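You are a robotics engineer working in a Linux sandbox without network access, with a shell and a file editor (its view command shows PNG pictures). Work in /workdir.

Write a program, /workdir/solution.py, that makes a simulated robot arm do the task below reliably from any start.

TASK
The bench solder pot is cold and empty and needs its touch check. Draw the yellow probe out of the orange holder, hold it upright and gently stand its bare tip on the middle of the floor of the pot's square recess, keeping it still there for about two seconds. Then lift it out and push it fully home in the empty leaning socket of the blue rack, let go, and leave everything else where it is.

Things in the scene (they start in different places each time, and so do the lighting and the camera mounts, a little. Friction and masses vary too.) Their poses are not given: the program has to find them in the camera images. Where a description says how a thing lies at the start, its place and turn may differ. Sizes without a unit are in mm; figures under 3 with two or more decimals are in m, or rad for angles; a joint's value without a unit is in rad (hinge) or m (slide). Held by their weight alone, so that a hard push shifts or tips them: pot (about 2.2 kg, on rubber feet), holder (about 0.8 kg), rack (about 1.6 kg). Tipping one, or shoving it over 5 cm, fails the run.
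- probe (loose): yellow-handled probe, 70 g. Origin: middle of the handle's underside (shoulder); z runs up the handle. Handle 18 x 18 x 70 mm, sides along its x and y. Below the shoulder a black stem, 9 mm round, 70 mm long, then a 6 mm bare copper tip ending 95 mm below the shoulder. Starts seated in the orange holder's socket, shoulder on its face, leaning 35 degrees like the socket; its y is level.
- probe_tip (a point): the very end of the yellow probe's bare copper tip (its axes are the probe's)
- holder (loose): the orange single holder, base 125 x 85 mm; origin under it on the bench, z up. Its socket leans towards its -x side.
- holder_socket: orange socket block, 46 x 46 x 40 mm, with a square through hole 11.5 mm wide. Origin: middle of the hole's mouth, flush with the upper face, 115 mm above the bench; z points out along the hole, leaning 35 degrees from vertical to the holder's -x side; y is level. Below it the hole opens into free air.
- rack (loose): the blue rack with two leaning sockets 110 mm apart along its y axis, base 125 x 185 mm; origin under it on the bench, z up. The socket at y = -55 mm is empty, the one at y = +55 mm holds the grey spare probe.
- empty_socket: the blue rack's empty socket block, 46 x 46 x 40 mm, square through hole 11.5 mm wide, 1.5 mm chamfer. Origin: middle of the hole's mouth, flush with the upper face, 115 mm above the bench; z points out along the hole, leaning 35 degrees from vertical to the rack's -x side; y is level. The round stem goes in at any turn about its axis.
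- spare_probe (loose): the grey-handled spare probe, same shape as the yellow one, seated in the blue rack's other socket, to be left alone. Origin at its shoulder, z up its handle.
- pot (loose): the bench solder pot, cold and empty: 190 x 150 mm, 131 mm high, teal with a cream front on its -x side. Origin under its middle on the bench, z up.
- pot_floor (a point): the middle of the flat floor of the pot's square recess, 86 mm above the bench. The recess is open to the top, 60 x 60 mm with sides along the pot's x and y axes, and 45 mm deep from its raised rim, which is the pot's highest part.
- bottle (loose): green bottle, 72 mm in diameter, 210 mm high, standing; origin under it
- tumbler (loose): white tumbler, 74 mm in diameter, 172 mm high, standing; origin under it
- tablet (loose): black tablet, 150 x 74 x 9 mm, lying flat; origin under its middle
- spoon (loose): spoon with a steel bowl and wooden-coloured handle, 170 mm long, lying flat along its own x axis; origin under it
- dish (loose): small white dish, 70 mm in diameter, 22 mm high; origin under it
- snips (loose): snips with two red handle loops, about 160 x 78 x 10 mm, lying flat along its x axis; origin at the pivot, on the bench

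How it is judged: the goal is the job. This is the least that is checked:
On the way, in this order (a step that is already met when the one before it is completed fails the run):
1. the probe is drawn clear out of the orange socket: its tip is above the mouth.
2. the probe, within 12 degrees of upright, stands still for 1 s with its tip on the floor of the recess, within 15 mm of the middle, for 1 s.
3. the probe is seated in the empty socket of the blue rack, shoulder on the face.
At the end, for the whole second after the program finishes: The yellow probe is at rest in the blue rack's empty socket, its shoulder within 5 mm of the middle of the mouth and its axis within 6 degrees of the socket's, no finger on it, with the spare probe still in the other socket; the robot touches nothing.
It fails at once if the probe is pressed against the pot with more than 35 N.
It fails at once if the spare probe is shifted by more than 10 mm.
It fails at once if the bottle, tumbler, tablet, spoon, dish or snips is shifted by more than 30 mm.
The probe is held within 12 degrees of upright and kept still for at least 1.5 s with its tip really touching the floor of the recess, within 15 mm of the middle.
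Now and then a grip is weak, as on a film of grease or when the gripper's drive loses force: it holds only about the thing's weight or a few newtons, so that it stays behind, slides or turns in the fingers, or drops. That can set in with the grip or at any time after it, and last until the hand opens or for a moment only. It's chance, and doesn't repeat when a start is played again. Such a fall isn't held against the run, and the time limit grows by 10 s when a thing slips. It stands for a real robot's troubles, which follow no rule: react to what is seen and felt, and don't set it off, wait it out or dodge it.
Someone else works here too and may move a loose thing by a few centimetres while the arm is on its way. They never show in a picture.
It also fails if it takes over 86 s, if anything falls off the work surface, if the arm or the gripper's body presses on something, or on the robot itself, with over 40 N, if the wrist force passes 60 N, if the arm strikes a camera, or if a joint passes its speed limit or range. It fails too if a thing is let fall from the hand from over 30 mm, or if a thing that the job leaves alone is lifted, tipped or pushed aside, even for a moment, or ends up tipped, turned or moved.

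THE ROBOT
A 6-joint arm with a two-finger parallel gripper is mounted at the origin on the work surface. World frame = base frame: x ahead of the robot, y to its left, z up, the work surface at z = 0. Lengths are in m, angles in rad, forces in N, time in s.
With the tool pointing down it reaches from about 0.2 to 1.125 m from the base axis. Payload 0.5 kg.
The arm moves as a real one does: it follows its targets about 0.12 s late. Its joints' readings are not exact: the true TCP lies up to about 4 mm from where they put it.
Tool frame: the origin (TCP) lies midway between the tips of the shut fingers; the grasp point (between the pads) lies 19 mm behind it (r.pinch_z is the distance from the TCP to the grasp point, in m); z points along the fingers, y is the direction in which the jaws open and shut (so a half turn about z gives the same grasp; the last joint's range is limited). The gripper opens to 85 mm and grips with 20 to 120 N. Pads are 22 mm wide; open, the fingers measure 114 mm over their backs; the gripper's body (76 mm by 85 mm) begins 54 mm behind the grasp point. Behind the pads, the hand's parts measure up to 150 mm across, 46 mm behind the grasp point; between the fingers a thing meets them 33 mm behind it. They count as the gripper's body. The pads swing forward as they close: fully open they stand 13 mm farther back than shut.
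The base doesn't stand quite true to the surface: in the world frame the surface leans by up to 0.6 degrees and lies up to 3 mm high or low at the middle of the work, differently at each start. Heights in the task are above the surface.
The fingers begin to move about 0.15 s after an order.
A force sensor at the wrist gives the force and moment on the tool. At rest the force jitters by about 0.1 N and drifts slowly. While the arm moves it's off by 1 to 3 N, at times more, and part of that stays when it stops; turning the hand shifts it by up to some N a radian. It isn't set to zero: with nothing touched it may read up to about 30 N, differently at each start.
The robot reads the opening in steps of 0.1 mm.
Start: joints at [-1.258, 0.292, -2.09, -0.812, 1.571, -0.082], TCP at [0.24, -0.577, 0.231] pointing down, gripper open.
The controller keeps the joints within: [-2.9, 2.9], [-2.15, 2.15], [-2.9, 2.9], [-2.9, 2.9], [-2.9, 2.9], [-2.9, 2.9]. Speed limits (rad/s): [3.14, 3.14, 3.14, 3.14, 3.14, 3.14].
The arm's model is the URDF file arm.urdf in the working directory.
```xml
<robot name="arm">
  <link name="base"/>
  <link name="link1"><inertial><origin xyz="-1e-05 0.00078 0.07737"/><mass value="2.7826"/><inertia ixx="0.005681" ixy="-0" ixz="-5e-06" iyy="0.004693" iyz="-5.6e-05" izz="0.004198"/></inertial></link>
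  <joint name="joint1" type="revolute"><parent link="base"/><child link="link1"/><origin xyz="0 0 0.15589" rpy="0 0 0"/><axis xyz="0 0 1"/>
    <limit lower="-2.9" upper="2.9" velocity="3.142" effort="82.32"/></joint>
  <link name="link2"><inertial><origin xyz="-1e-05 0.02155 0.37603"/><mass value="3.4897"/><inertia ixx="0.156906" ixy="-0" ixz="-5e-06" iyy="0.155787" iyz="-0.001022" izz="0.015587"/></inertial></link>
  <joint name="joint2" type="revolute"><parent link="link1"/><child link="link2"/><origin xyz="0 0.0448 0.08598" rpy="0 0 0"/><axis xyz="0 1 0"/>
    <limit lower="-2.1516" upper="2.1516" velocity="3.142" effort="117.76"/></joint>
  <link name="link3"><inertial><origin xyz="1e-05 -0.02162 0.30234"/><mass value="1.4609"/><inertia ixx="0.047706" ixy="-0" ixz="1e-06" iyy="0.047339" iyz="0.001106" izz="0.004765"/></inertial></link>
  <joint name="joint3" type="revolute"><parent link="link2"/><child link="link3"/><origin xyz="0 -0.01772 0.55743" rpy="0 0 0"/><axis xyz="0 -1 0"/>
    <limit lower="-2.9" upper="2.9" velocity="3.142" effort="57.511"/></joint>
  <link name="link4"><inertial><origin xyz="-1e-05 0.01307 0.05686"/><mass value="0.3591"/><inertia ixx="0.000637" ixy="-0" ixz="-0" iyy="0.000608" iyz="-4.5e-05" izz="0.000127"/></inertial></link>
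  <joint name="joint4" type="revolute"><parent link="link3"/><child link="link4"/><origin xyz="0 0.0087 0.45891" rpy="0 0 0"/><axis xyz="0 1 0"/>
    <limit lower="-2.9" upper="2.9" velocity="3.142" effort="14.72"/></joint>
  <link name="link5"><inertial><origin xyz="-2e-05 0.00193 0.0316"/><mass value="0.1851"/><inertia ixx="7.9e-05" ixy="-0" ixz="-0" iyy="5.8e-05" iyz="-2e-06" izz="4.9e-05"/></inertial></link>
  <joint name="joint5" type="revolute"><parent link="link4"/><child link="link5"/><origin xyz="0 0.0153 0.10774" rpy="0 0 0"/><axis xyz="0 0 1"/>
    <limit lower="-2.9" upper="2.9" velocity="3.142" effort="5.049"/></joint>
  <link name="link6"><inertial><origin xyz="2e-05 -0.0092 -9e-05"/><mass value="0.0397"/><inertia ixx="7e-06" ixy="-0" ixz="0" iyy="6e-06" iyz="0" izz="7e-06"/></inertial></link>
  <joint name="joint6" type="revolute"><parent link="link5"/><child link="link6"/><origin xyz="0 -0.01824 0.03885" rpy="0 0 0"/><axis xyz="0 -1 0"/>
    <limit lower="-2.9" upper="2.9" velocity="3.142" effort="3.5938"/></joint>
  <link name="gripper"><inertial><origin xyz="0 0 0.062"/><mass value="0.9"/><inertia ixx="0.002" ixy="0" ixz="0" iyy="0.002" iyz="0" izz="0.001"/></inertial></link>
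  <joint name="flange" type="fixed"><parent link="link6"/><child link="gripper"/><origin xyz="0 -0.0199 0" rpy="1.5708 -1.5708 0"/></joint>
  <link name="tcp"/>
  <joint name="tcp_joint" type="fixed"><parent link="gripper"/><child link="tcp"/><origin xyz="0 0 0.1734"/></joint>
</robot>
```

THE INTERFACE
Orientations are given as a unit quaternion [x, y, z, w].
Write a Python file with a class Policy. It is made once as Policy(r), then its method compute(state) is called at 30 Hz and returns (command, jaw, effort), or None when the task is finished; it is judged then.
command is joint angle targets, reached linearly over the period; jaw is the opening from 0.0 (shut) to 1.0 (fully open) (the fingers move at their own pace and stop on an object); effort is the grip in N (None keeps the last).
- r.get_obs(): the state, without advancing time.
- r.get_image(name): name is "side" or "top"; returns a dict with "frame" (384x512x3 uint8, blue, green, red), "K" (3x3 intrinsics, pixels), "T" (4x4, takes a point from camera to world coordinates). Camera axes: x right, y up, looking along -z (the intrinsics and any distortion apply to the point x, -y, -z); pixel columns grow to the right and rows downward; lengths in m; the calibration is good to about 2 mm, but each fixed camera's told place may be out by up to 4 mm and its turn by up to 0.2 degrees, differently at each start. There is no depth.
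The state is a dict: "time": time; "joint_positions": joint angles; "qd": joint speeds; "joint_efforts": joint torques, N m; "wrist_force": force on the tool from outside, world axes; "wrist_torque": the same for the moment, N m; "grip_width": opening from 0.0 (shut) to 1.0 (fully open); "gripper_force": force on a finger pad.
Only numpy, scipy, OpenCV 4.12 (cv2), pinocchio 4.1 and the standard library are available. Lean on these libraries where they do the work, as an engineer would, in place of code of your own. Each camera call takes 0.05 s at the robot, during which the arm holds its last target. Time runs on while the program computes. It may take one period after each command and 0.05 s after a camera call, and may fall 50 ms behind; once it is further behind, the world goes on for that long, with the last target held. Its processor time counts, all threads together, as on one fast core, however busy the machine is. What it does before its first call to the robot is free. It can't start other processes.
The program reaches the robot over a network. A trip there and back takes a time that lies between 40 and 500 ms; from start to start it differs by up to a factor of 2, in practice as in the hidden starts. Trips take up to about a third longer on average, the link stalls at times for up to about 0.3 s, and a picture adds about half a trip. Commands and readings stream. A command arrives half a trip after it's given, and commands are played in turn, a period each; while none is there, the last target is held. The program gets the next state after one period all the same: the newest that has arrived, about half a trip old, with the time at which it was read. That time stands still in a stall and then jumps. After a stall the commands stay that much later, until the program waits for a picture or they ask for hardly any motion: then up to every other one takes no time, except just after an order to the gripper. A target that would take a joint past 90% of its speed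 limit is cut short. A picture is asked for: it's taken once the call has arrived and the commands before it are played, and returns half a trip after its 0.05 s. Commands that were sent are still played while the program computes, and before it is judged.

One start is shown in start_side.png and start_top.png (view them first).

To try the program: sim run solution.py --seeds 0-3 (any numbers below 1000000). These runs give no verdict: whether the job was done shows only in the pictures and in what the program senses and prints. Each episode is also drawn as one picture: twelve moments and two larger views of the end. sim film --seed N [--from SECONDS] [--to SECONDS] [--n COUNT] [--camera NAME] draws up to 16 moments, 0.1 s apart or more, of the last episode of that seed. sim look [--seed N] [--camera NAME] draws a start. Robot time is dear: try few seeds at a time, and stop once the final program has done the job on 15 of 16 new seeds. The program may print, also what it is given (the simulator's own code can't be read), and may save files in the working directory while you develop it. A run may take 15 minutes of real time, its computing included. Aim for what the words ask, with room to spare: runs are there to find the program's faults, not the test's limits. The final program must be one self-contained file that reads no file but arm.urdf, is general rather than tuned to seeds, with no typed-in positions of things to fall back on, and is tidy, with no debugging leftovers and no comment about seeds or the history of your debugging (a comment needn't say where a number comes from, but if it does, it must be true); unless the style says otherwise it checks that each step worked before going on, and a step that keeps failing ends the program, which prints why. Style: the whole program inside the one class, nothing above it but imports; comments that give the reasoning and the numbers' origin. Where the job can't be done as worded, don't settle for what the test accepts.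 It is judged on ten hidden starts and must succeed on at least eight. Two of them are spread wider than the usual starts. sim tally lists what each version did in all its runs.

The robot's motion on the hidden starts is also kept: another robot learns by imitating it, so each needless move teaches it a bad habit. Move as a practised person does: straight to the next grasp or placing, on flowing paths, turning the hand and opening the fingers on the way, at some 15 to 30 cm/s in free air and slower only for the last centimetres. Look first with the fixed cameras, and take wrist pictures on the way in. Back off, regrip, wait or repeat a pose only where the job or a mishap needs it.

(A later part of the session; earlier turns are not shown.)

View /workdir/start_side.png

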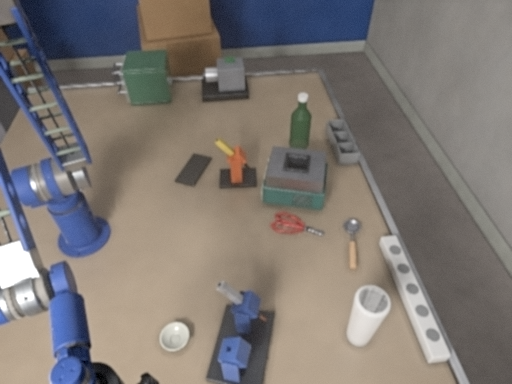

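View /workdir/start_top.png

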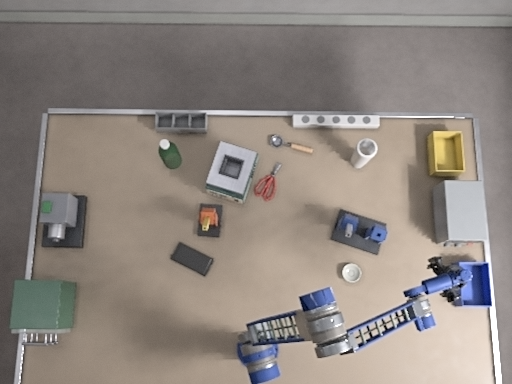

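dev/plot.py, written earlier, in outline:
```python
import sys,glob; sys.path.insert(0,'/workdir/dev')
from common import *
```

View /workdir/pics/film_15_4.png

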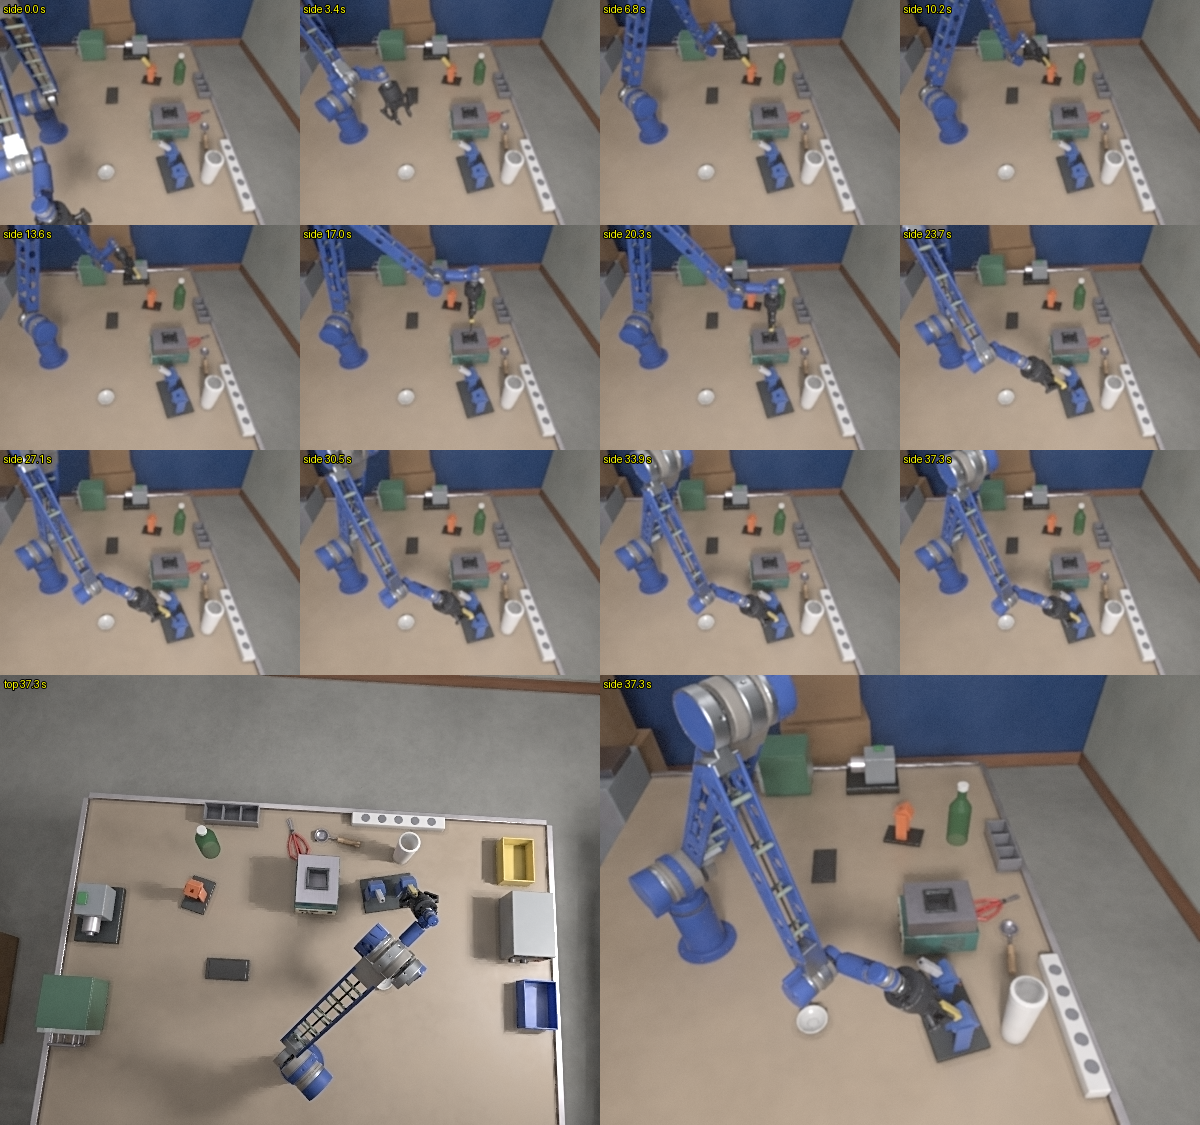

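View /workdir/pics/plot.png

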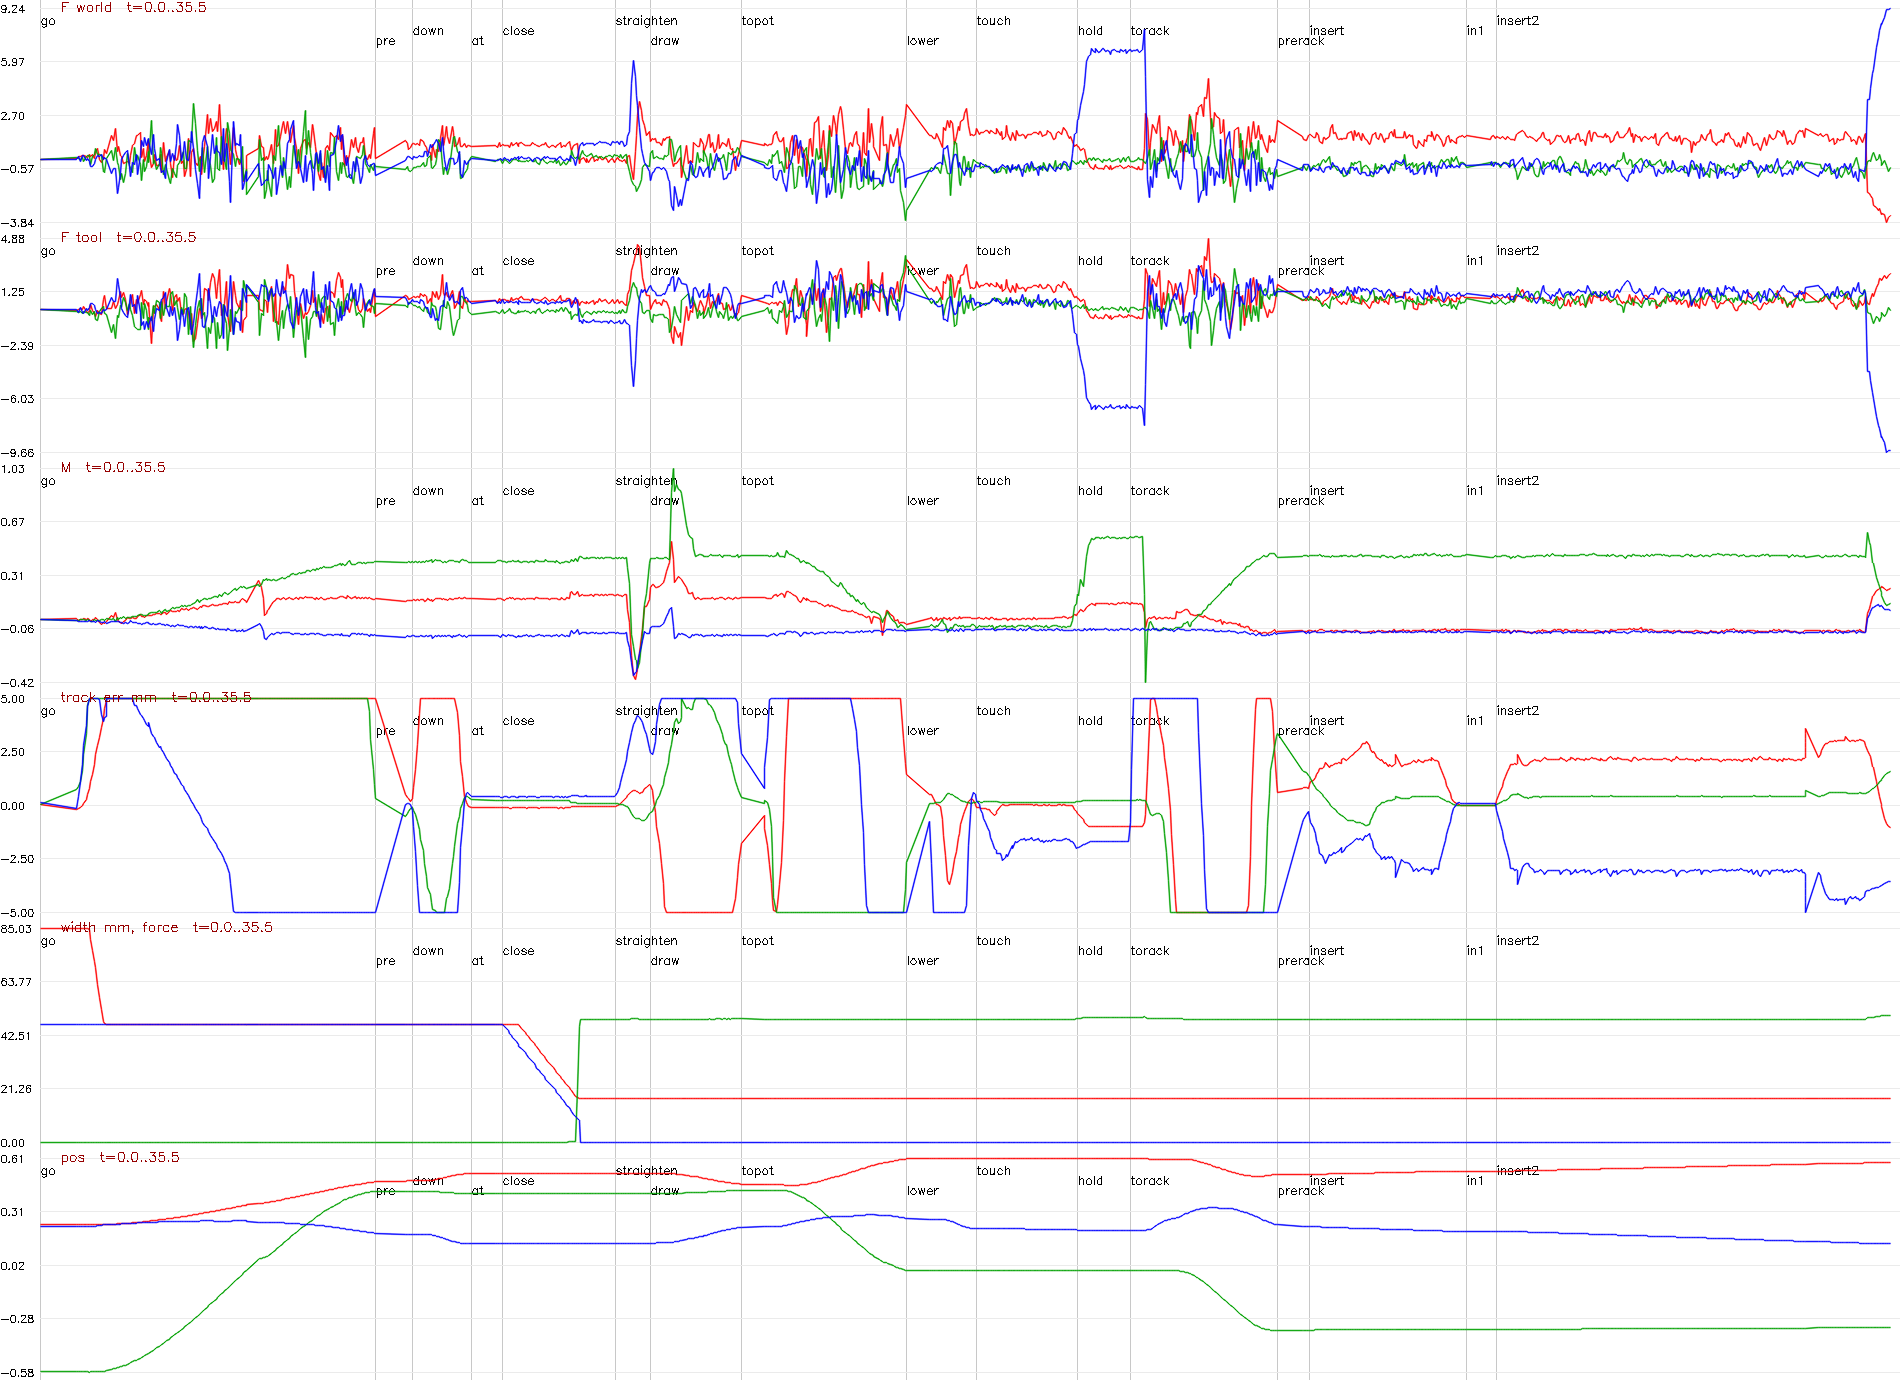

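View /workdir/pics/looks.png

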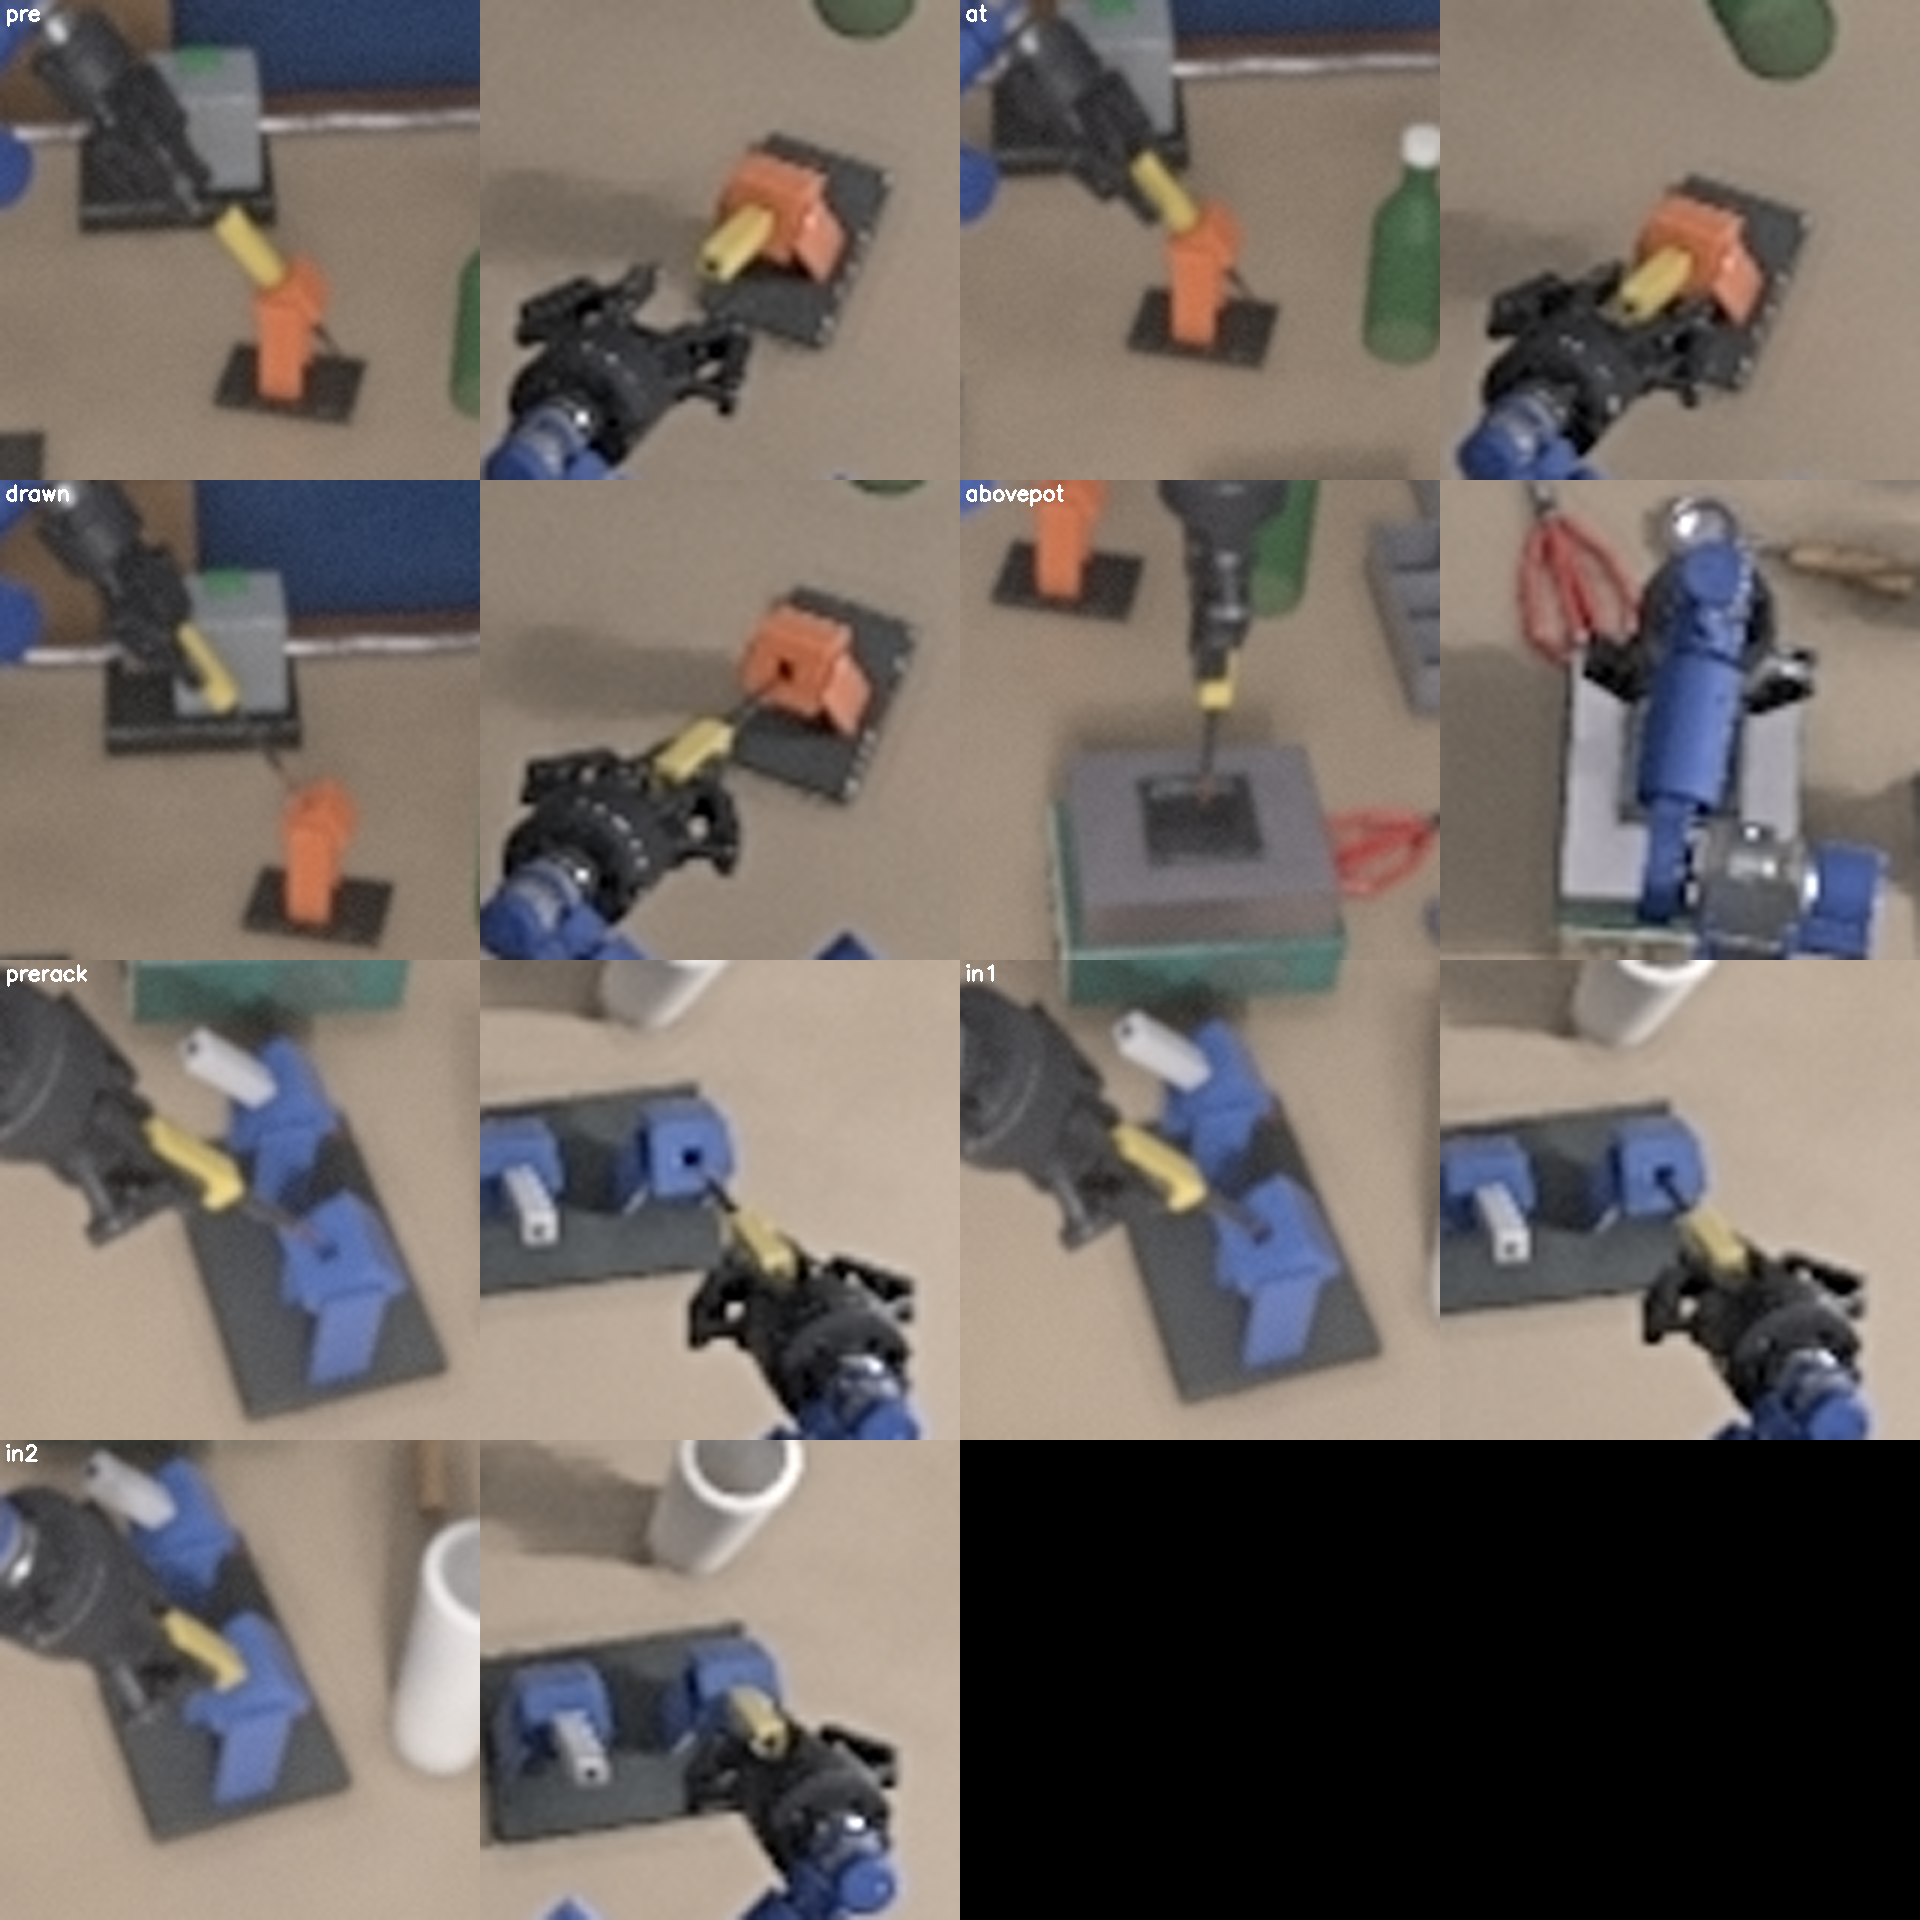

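```bash
cd /workdir; cat > dev/j.py <<'E'
import sys,glob; sys.path.insert(0,'dev')
from plot import *
np.set_printoptions(precision=2,suppress=True,linewidth=190)
log,pics=pickle.load(open(sorted(glob.glob('logs/*.pkl'))[-1],'rb'))
for i,l in enumerate(log):
    if 10.8<l['time']<12.8 or (23.3<l['time']<26.3 and i%2==0) or 19.7<l['time']<20.3: print(l['tag'],'%.3f'%l['time'],(l['q']-l['joint_positions'])*1000,(l['T']-l['Tm'])[:3,3]*1000,l['wrist_force']-log[0]['wrist_force'],l['wrist_torque'])
for tag,ims,T,st in pics: print(tag,st['time'])
print(log[600]['grip_width']*85)
E
python dev/j.py; sim tally
```

```text
close 10.833 [ 0.3  -0.62 -0.1   0.15 -0.6   0.04] [-0.07  0.06  0.41] [0.1  0.14 1.02] [ 0.14  0.59 -0.04]
close 10.875 [ 0.3  -0.62 -0.08  0.15 -0.61  0.05] [-0.07  0.06  0.42] [-0.06  0.16  0.93] [ 0.14  0.58 -0.04]
close 10.900 [ 0.32 -0.61 -0.09  0.15 -0.62  0.04] [-0.08  0.07  0.41] [-0.21  0.24  0.98] [ 0.15  0.58 -0.03]
close 10.925 [ 0.32 -0.6  -0.08  0.14 -0.61  0.05] [-0.07  0.07  0.41] [-0.02  0.2   0.86] [ 0.14  0.58 -0.04]
close 10.967 [ 0.32 -0.62 -0.09  0.16 -0.6   0.04] [-0.08  0.07  0.41] [0.06 0.11 1.07] [ 0.14  0.58 -0.04]
close 11.008 [ 0.32 -0.62 -0.09  0.16 -0.61  0.05] [-0.07  0.07  0.42] [-0.18  0.28  1.  ] [ 0.14  0.58 -0.04]
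straighten 11.033 [ 0.09 -1.05  0.01  1.12  0.12  0.12] [-0.05  0.06  0.46] [-0.1   0.22  1.01] [ 0.14  0.58 -0.04]
straighten 11.067 [-0.48 -2.29  0.26  3.85  2.09  0.33] [-0.03  0.05  0.6 ] [0.08 0.25 1.08] [ 0.14  0.57 -0.04]
straighten 11.108 [-1.38 -4.17  0.66  8.02  5.17  0.64] [0.03 0.04 0.81] [-0.08  0.1   0.86] [ 0.14  0.58 -0.04]
straighten 11.133 [-2.54 -6.59  1.17 13.42  9.17  1.02] [0.08 0.02 1.07] [-0.08  0.31  1.08] [ 0.14  0.58 -0.04]
straighten 11.167 [-3.9  -9.42  1.82 19.74 13.82  1.45] [0.16 0.   1.4 ] [-0.15  0.01  1.07] [ 0.13  0.59 -0.04]
straighten 11.200 [ -5.41 -12.51   2.55  26.75  18.99   1.91] [ 0.24 -0.02  1.75] [-0.04  0.21  0.74] [ 0.14  0.58 -0.04]
straighten 11.242 [ -7.03 -15.77   3.34  34.13  24.44   2.37] [ 0.33 -0.05  2.12] [-0.27  0.25  0.9 ] [ 0.15  0.58 -0.04]
straighten 11.267 [ -8.64 -19.05   4.19  41.65  29.8    2.8 ] [ 0.43 -0.09  2.52] [ 0.15 -0.27  1.4 ] [ 0.05  0.52 -0.09]
straighten 11.300 [-10.22 -22.23   4.99  49.04  34.7    3.18] [ 0.54 -0.2   2.92] [ 0.21 -0.74  1.68] [-0.04  0.41 -0.14]
straighten 11.342 [-11.72 -25.07   5.54  54.96  38.95   3.53] [ 0.65 -0.39  3.38] [-0.66 -1.3   4.63] [-0.27  0.06 -0.24]
straighten 11.375 [-12.68 -26.7    5.62  57.43  41.77   3.82] [ 0.67 -0.52  3.74] [-1.26 -1.57  6.05] [-0.41 -0.02 -0.33]
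straighten 11.408 [-12.91 -26.96   5.45  56.87  42.22   4.05] [ 0.66 -0.61  3.97] [ 0.44 -1.68  5.02] [-0.43 -0.11 -0.31]
straighten 11.433 [-12.86 -26.85   5.33  55.94  41.88   4.23] [ 0.65 -0.64  4.11] [ 1.41 -1.98  3.92] [-0.4  -0.12 -0.3 ]
straighten 11.458 [-12.33 -25.93   5.03  53.23  39.99   4.32] [ 0.62 -0.65  4.16] [ 2.68 -1.84  3.31] [-0.36 -0.17 -0.25]
straighten 11.492 [-10.84 -23.33   4.3   46.54  34.73   4.36] [ 0.56 -0.65  4.1 ] [ 3.54 -1.63  1.93] [-0.25 -0.13 -0.18]
straighten 11.525 [ -9.13 -20.11   3.49  38.75  28.16   3.5 ] [ 0.56 -0.72  3.93] [ 2.96 -1.27  0.65] [-0.14 -0.   -0.12]
straighten 11.542 [ -8.29 -18.49   3.14  34.87  24.85   3.2 ] [ 0.6  -0.74  3.85] [ 2.4  -0.51  0.36] [-0.08  0.07 -0.09]
straighten 11.592 [ -5.92 -13.68   2.3   23.73  15.73   2.37] [ 0.76 -0.71  3.54] [ 2.07 -0.36 -0.23] [ 0.06  0.27 -0.03]
straighten 11.617 [ -4.85 -11.4    1.99  18.77  12.08   2.01] [ 0.82 -0.61  3.29] [ 1.45 -0.36 -0.41] [ 0.07  0.34 -0.04]
straighten 11.675 [-2.82 -6.75  1.49  9.36  5.01  1.34] [ 0.95 -0.41  2.62] [ 1.66 -0.44 -0.76] [ 0.11  0.54 -0.04]
draw 11.700 [-2.09 -5.45  1.24  6.71  2.65  1.29] [ 0.91 -0.37  2.44] [ 1.11  0.33 -1.3 ] [ 0.19  0.58 -0.  ]
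draw 11.733 [-1.18 -4.69  0.82  4.87  0.59  1.42] [ 0.68 -0.29  2.36] [ 1.25  0.56 -0.84] [0.21 0.58 0.01]
draw 11.767 [-0.27 -4.95  0.28  4.6  -0.54  1.81] [ 0.24 -0.16  2.51] [ 1.22  0.01 -0.82] [0.21 0.58 0.  ]
draw 11.800 [ 0.71 -6.11 -0.32  5.44 -1.25  2.47] [-0.33  0.01  2.98] [ 1.27  0.07 -0.56] [0.19 0.58 0.  ]
draw 11.825 [ 1.76 -8.11 -1.01  7.23 -1.77  3.4 ] [-1.01  0.2   3.75] [ 0.99  0.13 -0.53] [0.19 0.58 0.  ]
draw 11.867 [  2.98 -10.54  -1.8    9.44  -2.31   4.51] [-1.81  0.43  4.7 ] [ 1.03  0.03 -0.54] [0.2  0.58 0.  ]
draw 11.908 [  4.34 -13.51  -2.65  12.23  -2.76   5.77] [-2.72  0.7   5.85] [ 0.85  0.07 -0.62] [0.21 0.58 0.01]
draw 11.942 [  5.78 -16.85  -3.55  15.39  -3.26   7.15] [-3.68  0.98  7.17] [ 1.25 -0.   -0.48] [0.23 0.58 0.03]
draw 11.967 [  7.39 -20.48  -4.51  18.84  -3.81   8.66] [-4.74  1.3   8.59] [ 1.15  0.2  -0.56] [0.25 0.58 0.04]
draw 12.008 [  9.13 -23.77  -5.57  21.96  -4.43   9.98] [-5.9   1.63  9.82] [ 1.29  0.15 -0.76] [0.3  0.58 0.07]
draw 12.042 [ 11.02 -27.11  -6.64  25.24  -5.1   11.37] [-7.13  2.01 11.05] [ 1.3   0.3  -1.27] [0.34 0.57 0.1 ]
draw 12.067 [ 13.01 -30.78  -7.78  28.92  -5.78  12.94] [-8.46  2.39 12.4 ] [ 1.37  1.2  -1.36] [0.36 0.57 0.12]
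draw 12.108 [ 15.08 -33.29  -8.77  31.05  -6.91  14.01] [-9.66  2.83 13.37] [ 0.11  1.2  -2.84] [0.51 1.03 0.13]
draw 12.133 [ 17.37 -36.98  -9.8   33.94  -7.64  15.49] [-11.     3.43  14.9 ] [-0.46  0.51 -3.16] [0.39 1.19 0.  ]
draw 12.167 [ 19.44 -39.83 -11.01  36.46  -8.24  16.63] [-12.37   3.84  15.88] [-0.27 -0.14 -1.68] [ 0.23  1.04 -0.07]
draw 12.192 [ 21.33 -43.32 -12.2   40.35  -9.08  18.18] [-13.72   4.03  17.03] [-0.26  0.37 -2.23] [ 0.25  1.08 -0.07]
draw 12.233 [ 22.28 -44.64 -13.22  42.5   -9.79  18.84] [-14.64   3.8   17.13] [-0.09  0.64 -2.89] [ 0.26  1.05 -0.04]
draw 12.267 [ 23.17 -46.63 -13.64  45.21  -9.52  19.78] [-15.4    3.91  17.67] [ 0.12  0.84 -2.5 ] [ 0.25  1.04 -0.05]
draw 12.300 [ 23.83 -48.39 -13.59  47.7   -9.21  20.69] [-15.87   4.08  18.26] [-1.12 -0.3  -2.86] [ 0.25  1.02 -0.04]
draw 12.300 [ 26.55 -55.1  -14.69  54.79 -10.1   23.67] [-17.65   4.58  20.9 ] [-1.12 -0.3  -2.86] [ 0.25  1.02 -0.04]
draw 12.300 [ 29.32 -61.9  -15.76  62.05 -11.    26.7 ] [-19.45   5.1   23.58] [-1.12 -0.3  -2.86] [ 0.25  1.02 -0.04]
draw 12.400 [ 24.75 -52.38 -12.24  54.3   -7.82  22.95] [-16.46   4.51  19.72] [ 0.86 -1.22 -1.25] [ 0.19  0.81 -0.05]
draw 12.433 [ 24.86 -53.31 -11.73  56.2   -7.44  23.59] [-16.56   4.54  20.03] [-0.26 -1.09 -1.33] [ 0.15  0.74 -0.07]
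draw 12.467 [ 25.14 -54.64 -11.36  59.01  -7.5   24.71] [-16.79   4.47  20.42] [-0.1  -0.38 -0.14] [ 0.15  0.72 -0.07]
draw 12.500 [ 25.98 -57.3  -11.26  63.32  -7.89  26.29] [-17.41   4.48  21.31] [-0.18 -0.91 -0.39] [ 0.16  0.71 -0.05]
draw 12.525 [ 27.5  -61.51 -11.41  68.42  -8.16  28.22] [-18.4    4.75  22.96] [ 1.01 -1.01 -0.94] [ 0.13  0.64 -0.06]
draw 12.558 [ 28.47 -64.5  -11.22  71.64  -8.04  29.39] [-18.99   5.01  24.26] [ 0.91 -0.53 -1.14] [ 0.11  0.59 -0.05]
draw 12.600 [ 28.49 -65.41 -10.46  72.23  -8.16  29.61] [-18.82   5.1   24.96] [ 0.76  0.4  -1.08] [ 0.13  0.6  -0.05]
draw 12.642 [ 28.06 -65.07  -9.51  71.9   -8.14  29.4 ] [-18.37   5.07  25.09] [ 0.8  -0.18 -0.46] [ 0.12  0.6  -0.06]
draw 12.658 [ 29.44 -68.58  -9.42  76.09  -8.59  31.04] [-19.19   5.33  26.55] [ 1.25  0.05 -0.54] [ 0.11  0.6  -0.05]
draw 12.708 [ 27.81 -65.22  -8.1   73.06  -8.22  29.67] [-18.04   5.01  25.37] [ 0.92 -0.13 -1.05] [ 0.12  0.6  -0.06]
draw 12.725 [ 28.99 -68.07  -7.94  76.74  -8.6   31.08] [-18.74   5.21  26.53] [ 0.38  0.5  -0.87] [ 0.12  0.59 -0.06]
draw 12.767 [ 27.8  -65.5   -6.92  74.63  -8.32  30.09] [-17.91   4.95  25.58] [ 0.88  0.1  -0.57] [ 0.12  0.59 -0.06]
touch 19.725 [ 0.24  2.68 -1.38 -4.04 -0.08  0.06] [-0.01  0.13 -1.63] [ 1.28 -0.63 -0.51] [-0.01  0.12 -0.02]
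touch 19.750 [ 0.23  2.78 -1.42 -4.17 -0.08  0.06] [-0.01  0.12 -1.69] [ 1.41 -0.3  -0.61] [-0.01  0.12 -0.02]
touch 19.783 [ 0.24  2.78 -1.43 -4.12 -0.09  0.06] [-0.02  0.13 -1.71] [ 1.1  -0.11  0.32] [-0.    0.15 -0.02]
touch 19.825 [ 0.22  2.84 -1.6  -3.79 -0.08  0.06] [-0.19  0.14 -1.86] [ 0.8  -0.23  1.52] [ 0.01  0.25 -0.02]
touch 19.858 [ 0.22  2.99 -1.76 -3.74 -0.09  0.07] [-0.3   0.15 -2.03] [ 0.92 -0.32  1.64] [ 0.    0.27 -0.02]
hold 19.892 [ 0.23  2.82 -1.76 -3.2  -0.09  0.07] [-0.4   0.16 -2.01] [ 0.75 -0.22  2.38] [ 0.02  0.33 -0.02]
hold 19.908 [ 0.23  2.71 -1.74 -2.89 -0.09  0.08] [-0.46  0.17 -1.98] [ 0.77 -0.27  2.49] [ 0.02  0.32 -0.01]
hold 19.942 [ 0.22  2.52 -1.71 -2.36 -0.09  0.06] [-0.55  0.18 -1.93] [ 0.55 -0.08  3.29] [ 0.04  0.44 -0.02]
hold 19.992 [ 0.23  2.27 -1.63 -1.53 -0.09  0.07] [-0.67  0.19 -1.86] [ 0.65 -0.35  4.11] [ 0.03  0.39 -0.02]
hold 20.025 [ 0.22  2.08 -1.64 -0.8  -0.09  0.06] [-0.82  0.2  -1.86] [ 0.59 -0.1   4.53] [ 0.03  0.46 -0.01]
hold 20.067 [ 0.22  1.81 -1.61 -0.17 -0.09  0.06] [-0.93  0.22 -1.78] [-0.04 -0.2   5.97] [ 0.06  0.59 -0.02]
hold 20.100 [ 0.22  1.69 -1.58  0.23 -0.11  0.07] [-0.99  0.22 -1.75] [-0.28  0.02  6.26] [ 0.07  0.67 -0.02]
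hold 20.125 [ 0.23  1.64 -1.55  0.39 -0.11  0.07] [-1.    0.23 -1.73] [-0.52  0.02  6.4 ] [ 0.08  0.69 -0.01]
hold 20.158 [ 0.22  1.61 -1.53  0.53 -0.1   0.06] [-1.02  0.23 -1.72] [-0.53 -0.08  6.78] [ 0.08  0.71 -0.02]
hold 20.192 [ 0.23  1.59 -1.5   0.61 -0.11  0.07] [-1.02  0.23 -1.71] [-0.64  0.09  6.58] [ 0.08  0.71 -0.01]
hold 20.225 [ 0.23  1.6  -1.47  0.65 -0.11  0.08] [-1.02  0.23 -1.71] [-0.33 -0.09  6.52] [ 0.07  0.71 -0.02]
hold 20.233 [ 0.23  1.6  -1.48  0.66 -0.11  0.07] [-1.02  0.23 -1.71] [-0.43 -0.04  6.75] [ 0.09  0.72 -0.02]
hold 20.292 [ 0.22  1.59 -1.48  0.69 -0.11  0.08] [-1.03  0.22 -1.71] [-0.58  0.03  6.5 ] [ 0.09  0.72 -0.01]
torack 23.325 [ -39.57  126.4    -6.4  -134.96   68.45  -46.03] [  6.2  -21.82 -44.45] [ 1.3  -0.02 -1.64] [-0.1   0.57 -0.05]
torack 23.400 [ -19.69  111.99   -6.42 -122.08   52.82  -24.67] [  8.61 -11.97 -40.11] [ 1.21 -1.36 -1.38] [-0.11  0.58 -0.05]
torack 23.458 [  -8.17   99.14   -6.64 -110.28   42.49  -12.19] [  9.49  -5.84 -35.99] [ 1.05 -1.09 -0.7 ] [-0.11  0.6  -0.06]
torack 23.525 [ -0.44  78.3   -6.81 -87.45  30.6   -3.48] [  8.27  -1.01 -29.39] [ 0.38 -0.89 -1.25] [-0.12  0.59 -0.05]
torack 23.592 [  2.43  55.44  -6.86 -59.98  19.73   0.26] [  5.48   1.59 -22.27] [ 1.03 -0.91 -1.57] [-0.11  0.61 -0.05]
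torack 23.658 [  2.71  36.56  -6.86 -36.37  11.42   1.19] [  2.62   2.7  -16.46] [ 0.99 -1.18 -0.67] [-0.09  0.61 -0.04]
prerack 23.725 [  2.71  22.82  -6.64 -18.49   5.73   1.19] [  0.59   3.36 -12.23] [ 2.38 -1.07 -0.03] [-0.1   0.58 -0.04]
prerack 24.225 [ 2.7   0.96 -0.43 -0.32  0.1   1.19] [ 0.8   1.57 -0.68] [ 1.22 -0.4  -0.35] [-0.11  0.6  -0.03]
prerack 24.308 [ 2.44  0.42 -0.27 -0.22  0.08  0.6 ] [ 0.77  1.37 -0.31] [ 1.42 -0.42 -0.33] [-0.1   0.59 -0.03]
insert 24.350 [ 2.75  2.1   0.02 -2.2  -0.17  1.27] [ 1.09  1.22 -0.84] [ 1.53 -0.68 -0.75] [-0.1   0.6  -0.03]
insert 24.442 [ 2.64  3.77  0.35 -4.14 -0.41  1.89] [ 1.29  0.84 -1.34] [ 1.32 -0.47 -0.63] [-0.1   0.6  -0.03]
insert 24.500 [ 2.89  5.57  0.62 -6.06 -0.68  2.55] [ 1.58  0.67 -1.96] [ 1.47 -0.28 -0.68] [-0.1   0.6  -0.04]
insert 24.575 [ 2.9   6.62  0.87 -6.91 -0.93  2.83] [ 1.7   0.48 -2.35] [ 0.98 -0.07 -0.77] [-0.09  0.59 -0.03]
insert 24.625 [ 2.99  7.38  1.12 -7.7  -1.17  3.11] [ 1.85  0.34 -2.58] [ 1.3  -0.1  -0.69] [-0.1   0.59 -0.03]
insert 24.708 [ 2.67  6.98  1.35 -7.39 -1.43  2.94] [ 1.77  0.06 -2.33] [ 1.39  0.18 -0.46] [-0.1   0.59 -0.03]
insert 24.767 [ 2.66  7.16  1.62 -7.66 -1.67  3.03] [ 1.85 -0.1  -2.3 ] [ 2.09 -0.51 -0.22] [-0.1   0.59 -0.04]
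insert 24.825 [ 2.7   7.34  1.88 -7.89 -1.93  3.12] [ 1.95 -0.23 -2.29] [ 1.64 -0.54 -0.42] [-0.1   0.59 -0.04]
insert 24.892 [ 2.68  7.31  2.14 -7.89 -2.18  3.1 ] [ 2.01 -0.38 -2.19] [ 1.21 -0.61 -0.58] [-0.1   0.59 -0.03]
insert 24.950 [ 2.78  7.54  2.39 -8.1  -2.42  3.16] [ 2.12 -0.47 -2.22] [ 1.19 -0.71 -0.8 ] [-0.1   0.59 -0.04]
insert 25.033 [ 2.62  7.09  2.68 -7.58 -2.68  2.96] [ 2.1  -0.66 -1.96] [ 1.28 -0.99 -0.96] [-0.1   0.6  -0.03]
insert 25.100 [ 2.63  7.1   2.94 -7.54 -2.44  2.95] [ 2.22 -0.72 -1.85] [ 1.6  -0.89 -0.51] [-0.11  0.59 -0.03]
insert 25.167 [ 2.68  7.13  3.22 -7.57 -2.04  2.96] [ 2.38 -0.74 -1.72] [ 1.12 -0.41 -0.5 ] [-0.1   0.59 -0.03]
insert 25.242 [ 2.66  7.04  3.49 -7.44 -1.74  2.91] [ 2.5  -0.8  -1.56] [ 1.35 -0.28 -0.49] [-0.1   0.59 -0.03]
insert 25.300 [ 2.79  7.34  3.77 -7.7  -1.59  3.01] [ 2.68 -0.83 -1.57] [ 1.27 -0.17 -0.93] [-0.11  0.61 -0.04]
insert 25.350 [ 2.98  7.84  4.05 -8.2  -1.54  3.2 ] [ 2.88 -0.86 -1.66] [ 1.54 -0.5  -0.81] [-0.11  0.59 -0.03]
insert 25.425 [ 2.9   7.62  4.35 -7.95 -1.38  3.11] [ 2.96 -0.97 -1.45] [ 1.19 -0.38 -0.98] [-0.11  0.6  -0.03]
insert 25.508 [ 2.7   7.13  3.62 -7.46 -1.2   2.91] [ 2.61 -0.72 -1.52] [ 1.01 -1.   -0.73] [-0.11  0.6  -0.04]
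insert 25.558 [ 2.89  7.6   3.02 -7.88 -1.23  3.11] [ 2.48 -0.42 -1.97] [ 1.48 -1.04 -0.91] [-0.1   0.59 -0.03]
insert 25.625 [ 2.89  7.6   2.35 -7.86 -1.17  3.09] [ 2.24 -0.13 -2.23] [ 1.35 -0.65 -0.91] [-0.11  0.59 -0.03]
insert 25.692 [ 2.9   7.61  1.97 -7.86 -1.13  3.07] [ 2.1   0.03 -2.39] [ 1.57 -0.64 -0.5 ] [-0.1   0.59 -0.03]
insert 25.767 [ 2.79  7.38  1.67 -7.59 -1.08  2.97] [ 1.94  0.13 -2.42] [ 1.01 -0.53 -0.36] [-0.11  0.6  -0.03]
insert 25.842 [ 2.7   7.14  1.46 -7.35 -1.01  2.91] [ 1.82  0.2  -2.4 ] [ 1.24 -0.85 -0.9 ] [-0.11  0.58 -0.03]
insert 25.908 [ 2.7   7.13  1.39 -7.34 -1.01  2.88] [ 1.79  0.23 -2.43] [ 1.69 -0.44 -0.29] [-0.11  0.59 -0.03]
insert 25.958 [ 2.86  7.59  1.41 -7.79 -1.05  3.07] [ 1.88  0.27 -2.61] [ 1.8  -0.73 -0.28] [-0.1   0.58 -0.02]
insert 25.983 [ 3.31  8.77  1.61 -8.97 -1.22  3.54] [ 2.15  0.34 -3.04] [ 1.32 -0.23 -0.06] [-0.1   0.59 -0.03]
insert 26.100 [ 2.79  7.36  1.34 -7.52 -1.    2.96] [ 1.81  0.3  -2.56] [ 1.31 -0.39 -0.28] [-0.1   0.6  -0.03]
insert 26.158 [ 2.9   7.69  1.38 -7.92 -1.08  3.15] [ 1.88  0.31 -2.67] [ 1.69  0.3  -0.23] [-0.11  0.58 -0.03]
insert 26.242 [ 2.98  7.9   1.44 -8.12 -1.09  3.2 ] [ 1.93  0.32 -2.74] [ 1.48 -0.28 -0.45] [-0.1   0.59 -0.03]
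start 0.3333
pre 6.975
at 8.7083
drawn 13.8417
abovepot 17.0
prerack 24.175
in1 27.7583
in2 35.9167
17.32049180327869
version 1, dev/cap.py: 2 runs, on seeds 0-1; peak wrist force 0 N, highest fall 0 mm, largest shift of a thing to be left alone 0 mm
version 2, dev/cap.py: 12 runs, on seeds 2-13; peak wrist force 0 N, highest fall 0 mm, largest shift of a thing to be left alone 0 mm
version 3, dev/exp1.py: 1 runs, on seeds 4; peak wrist force 10 N, highest fall 0 mm, largest shift of a thing to be left alone 2 mm
The program as it stands hasn't run.
```

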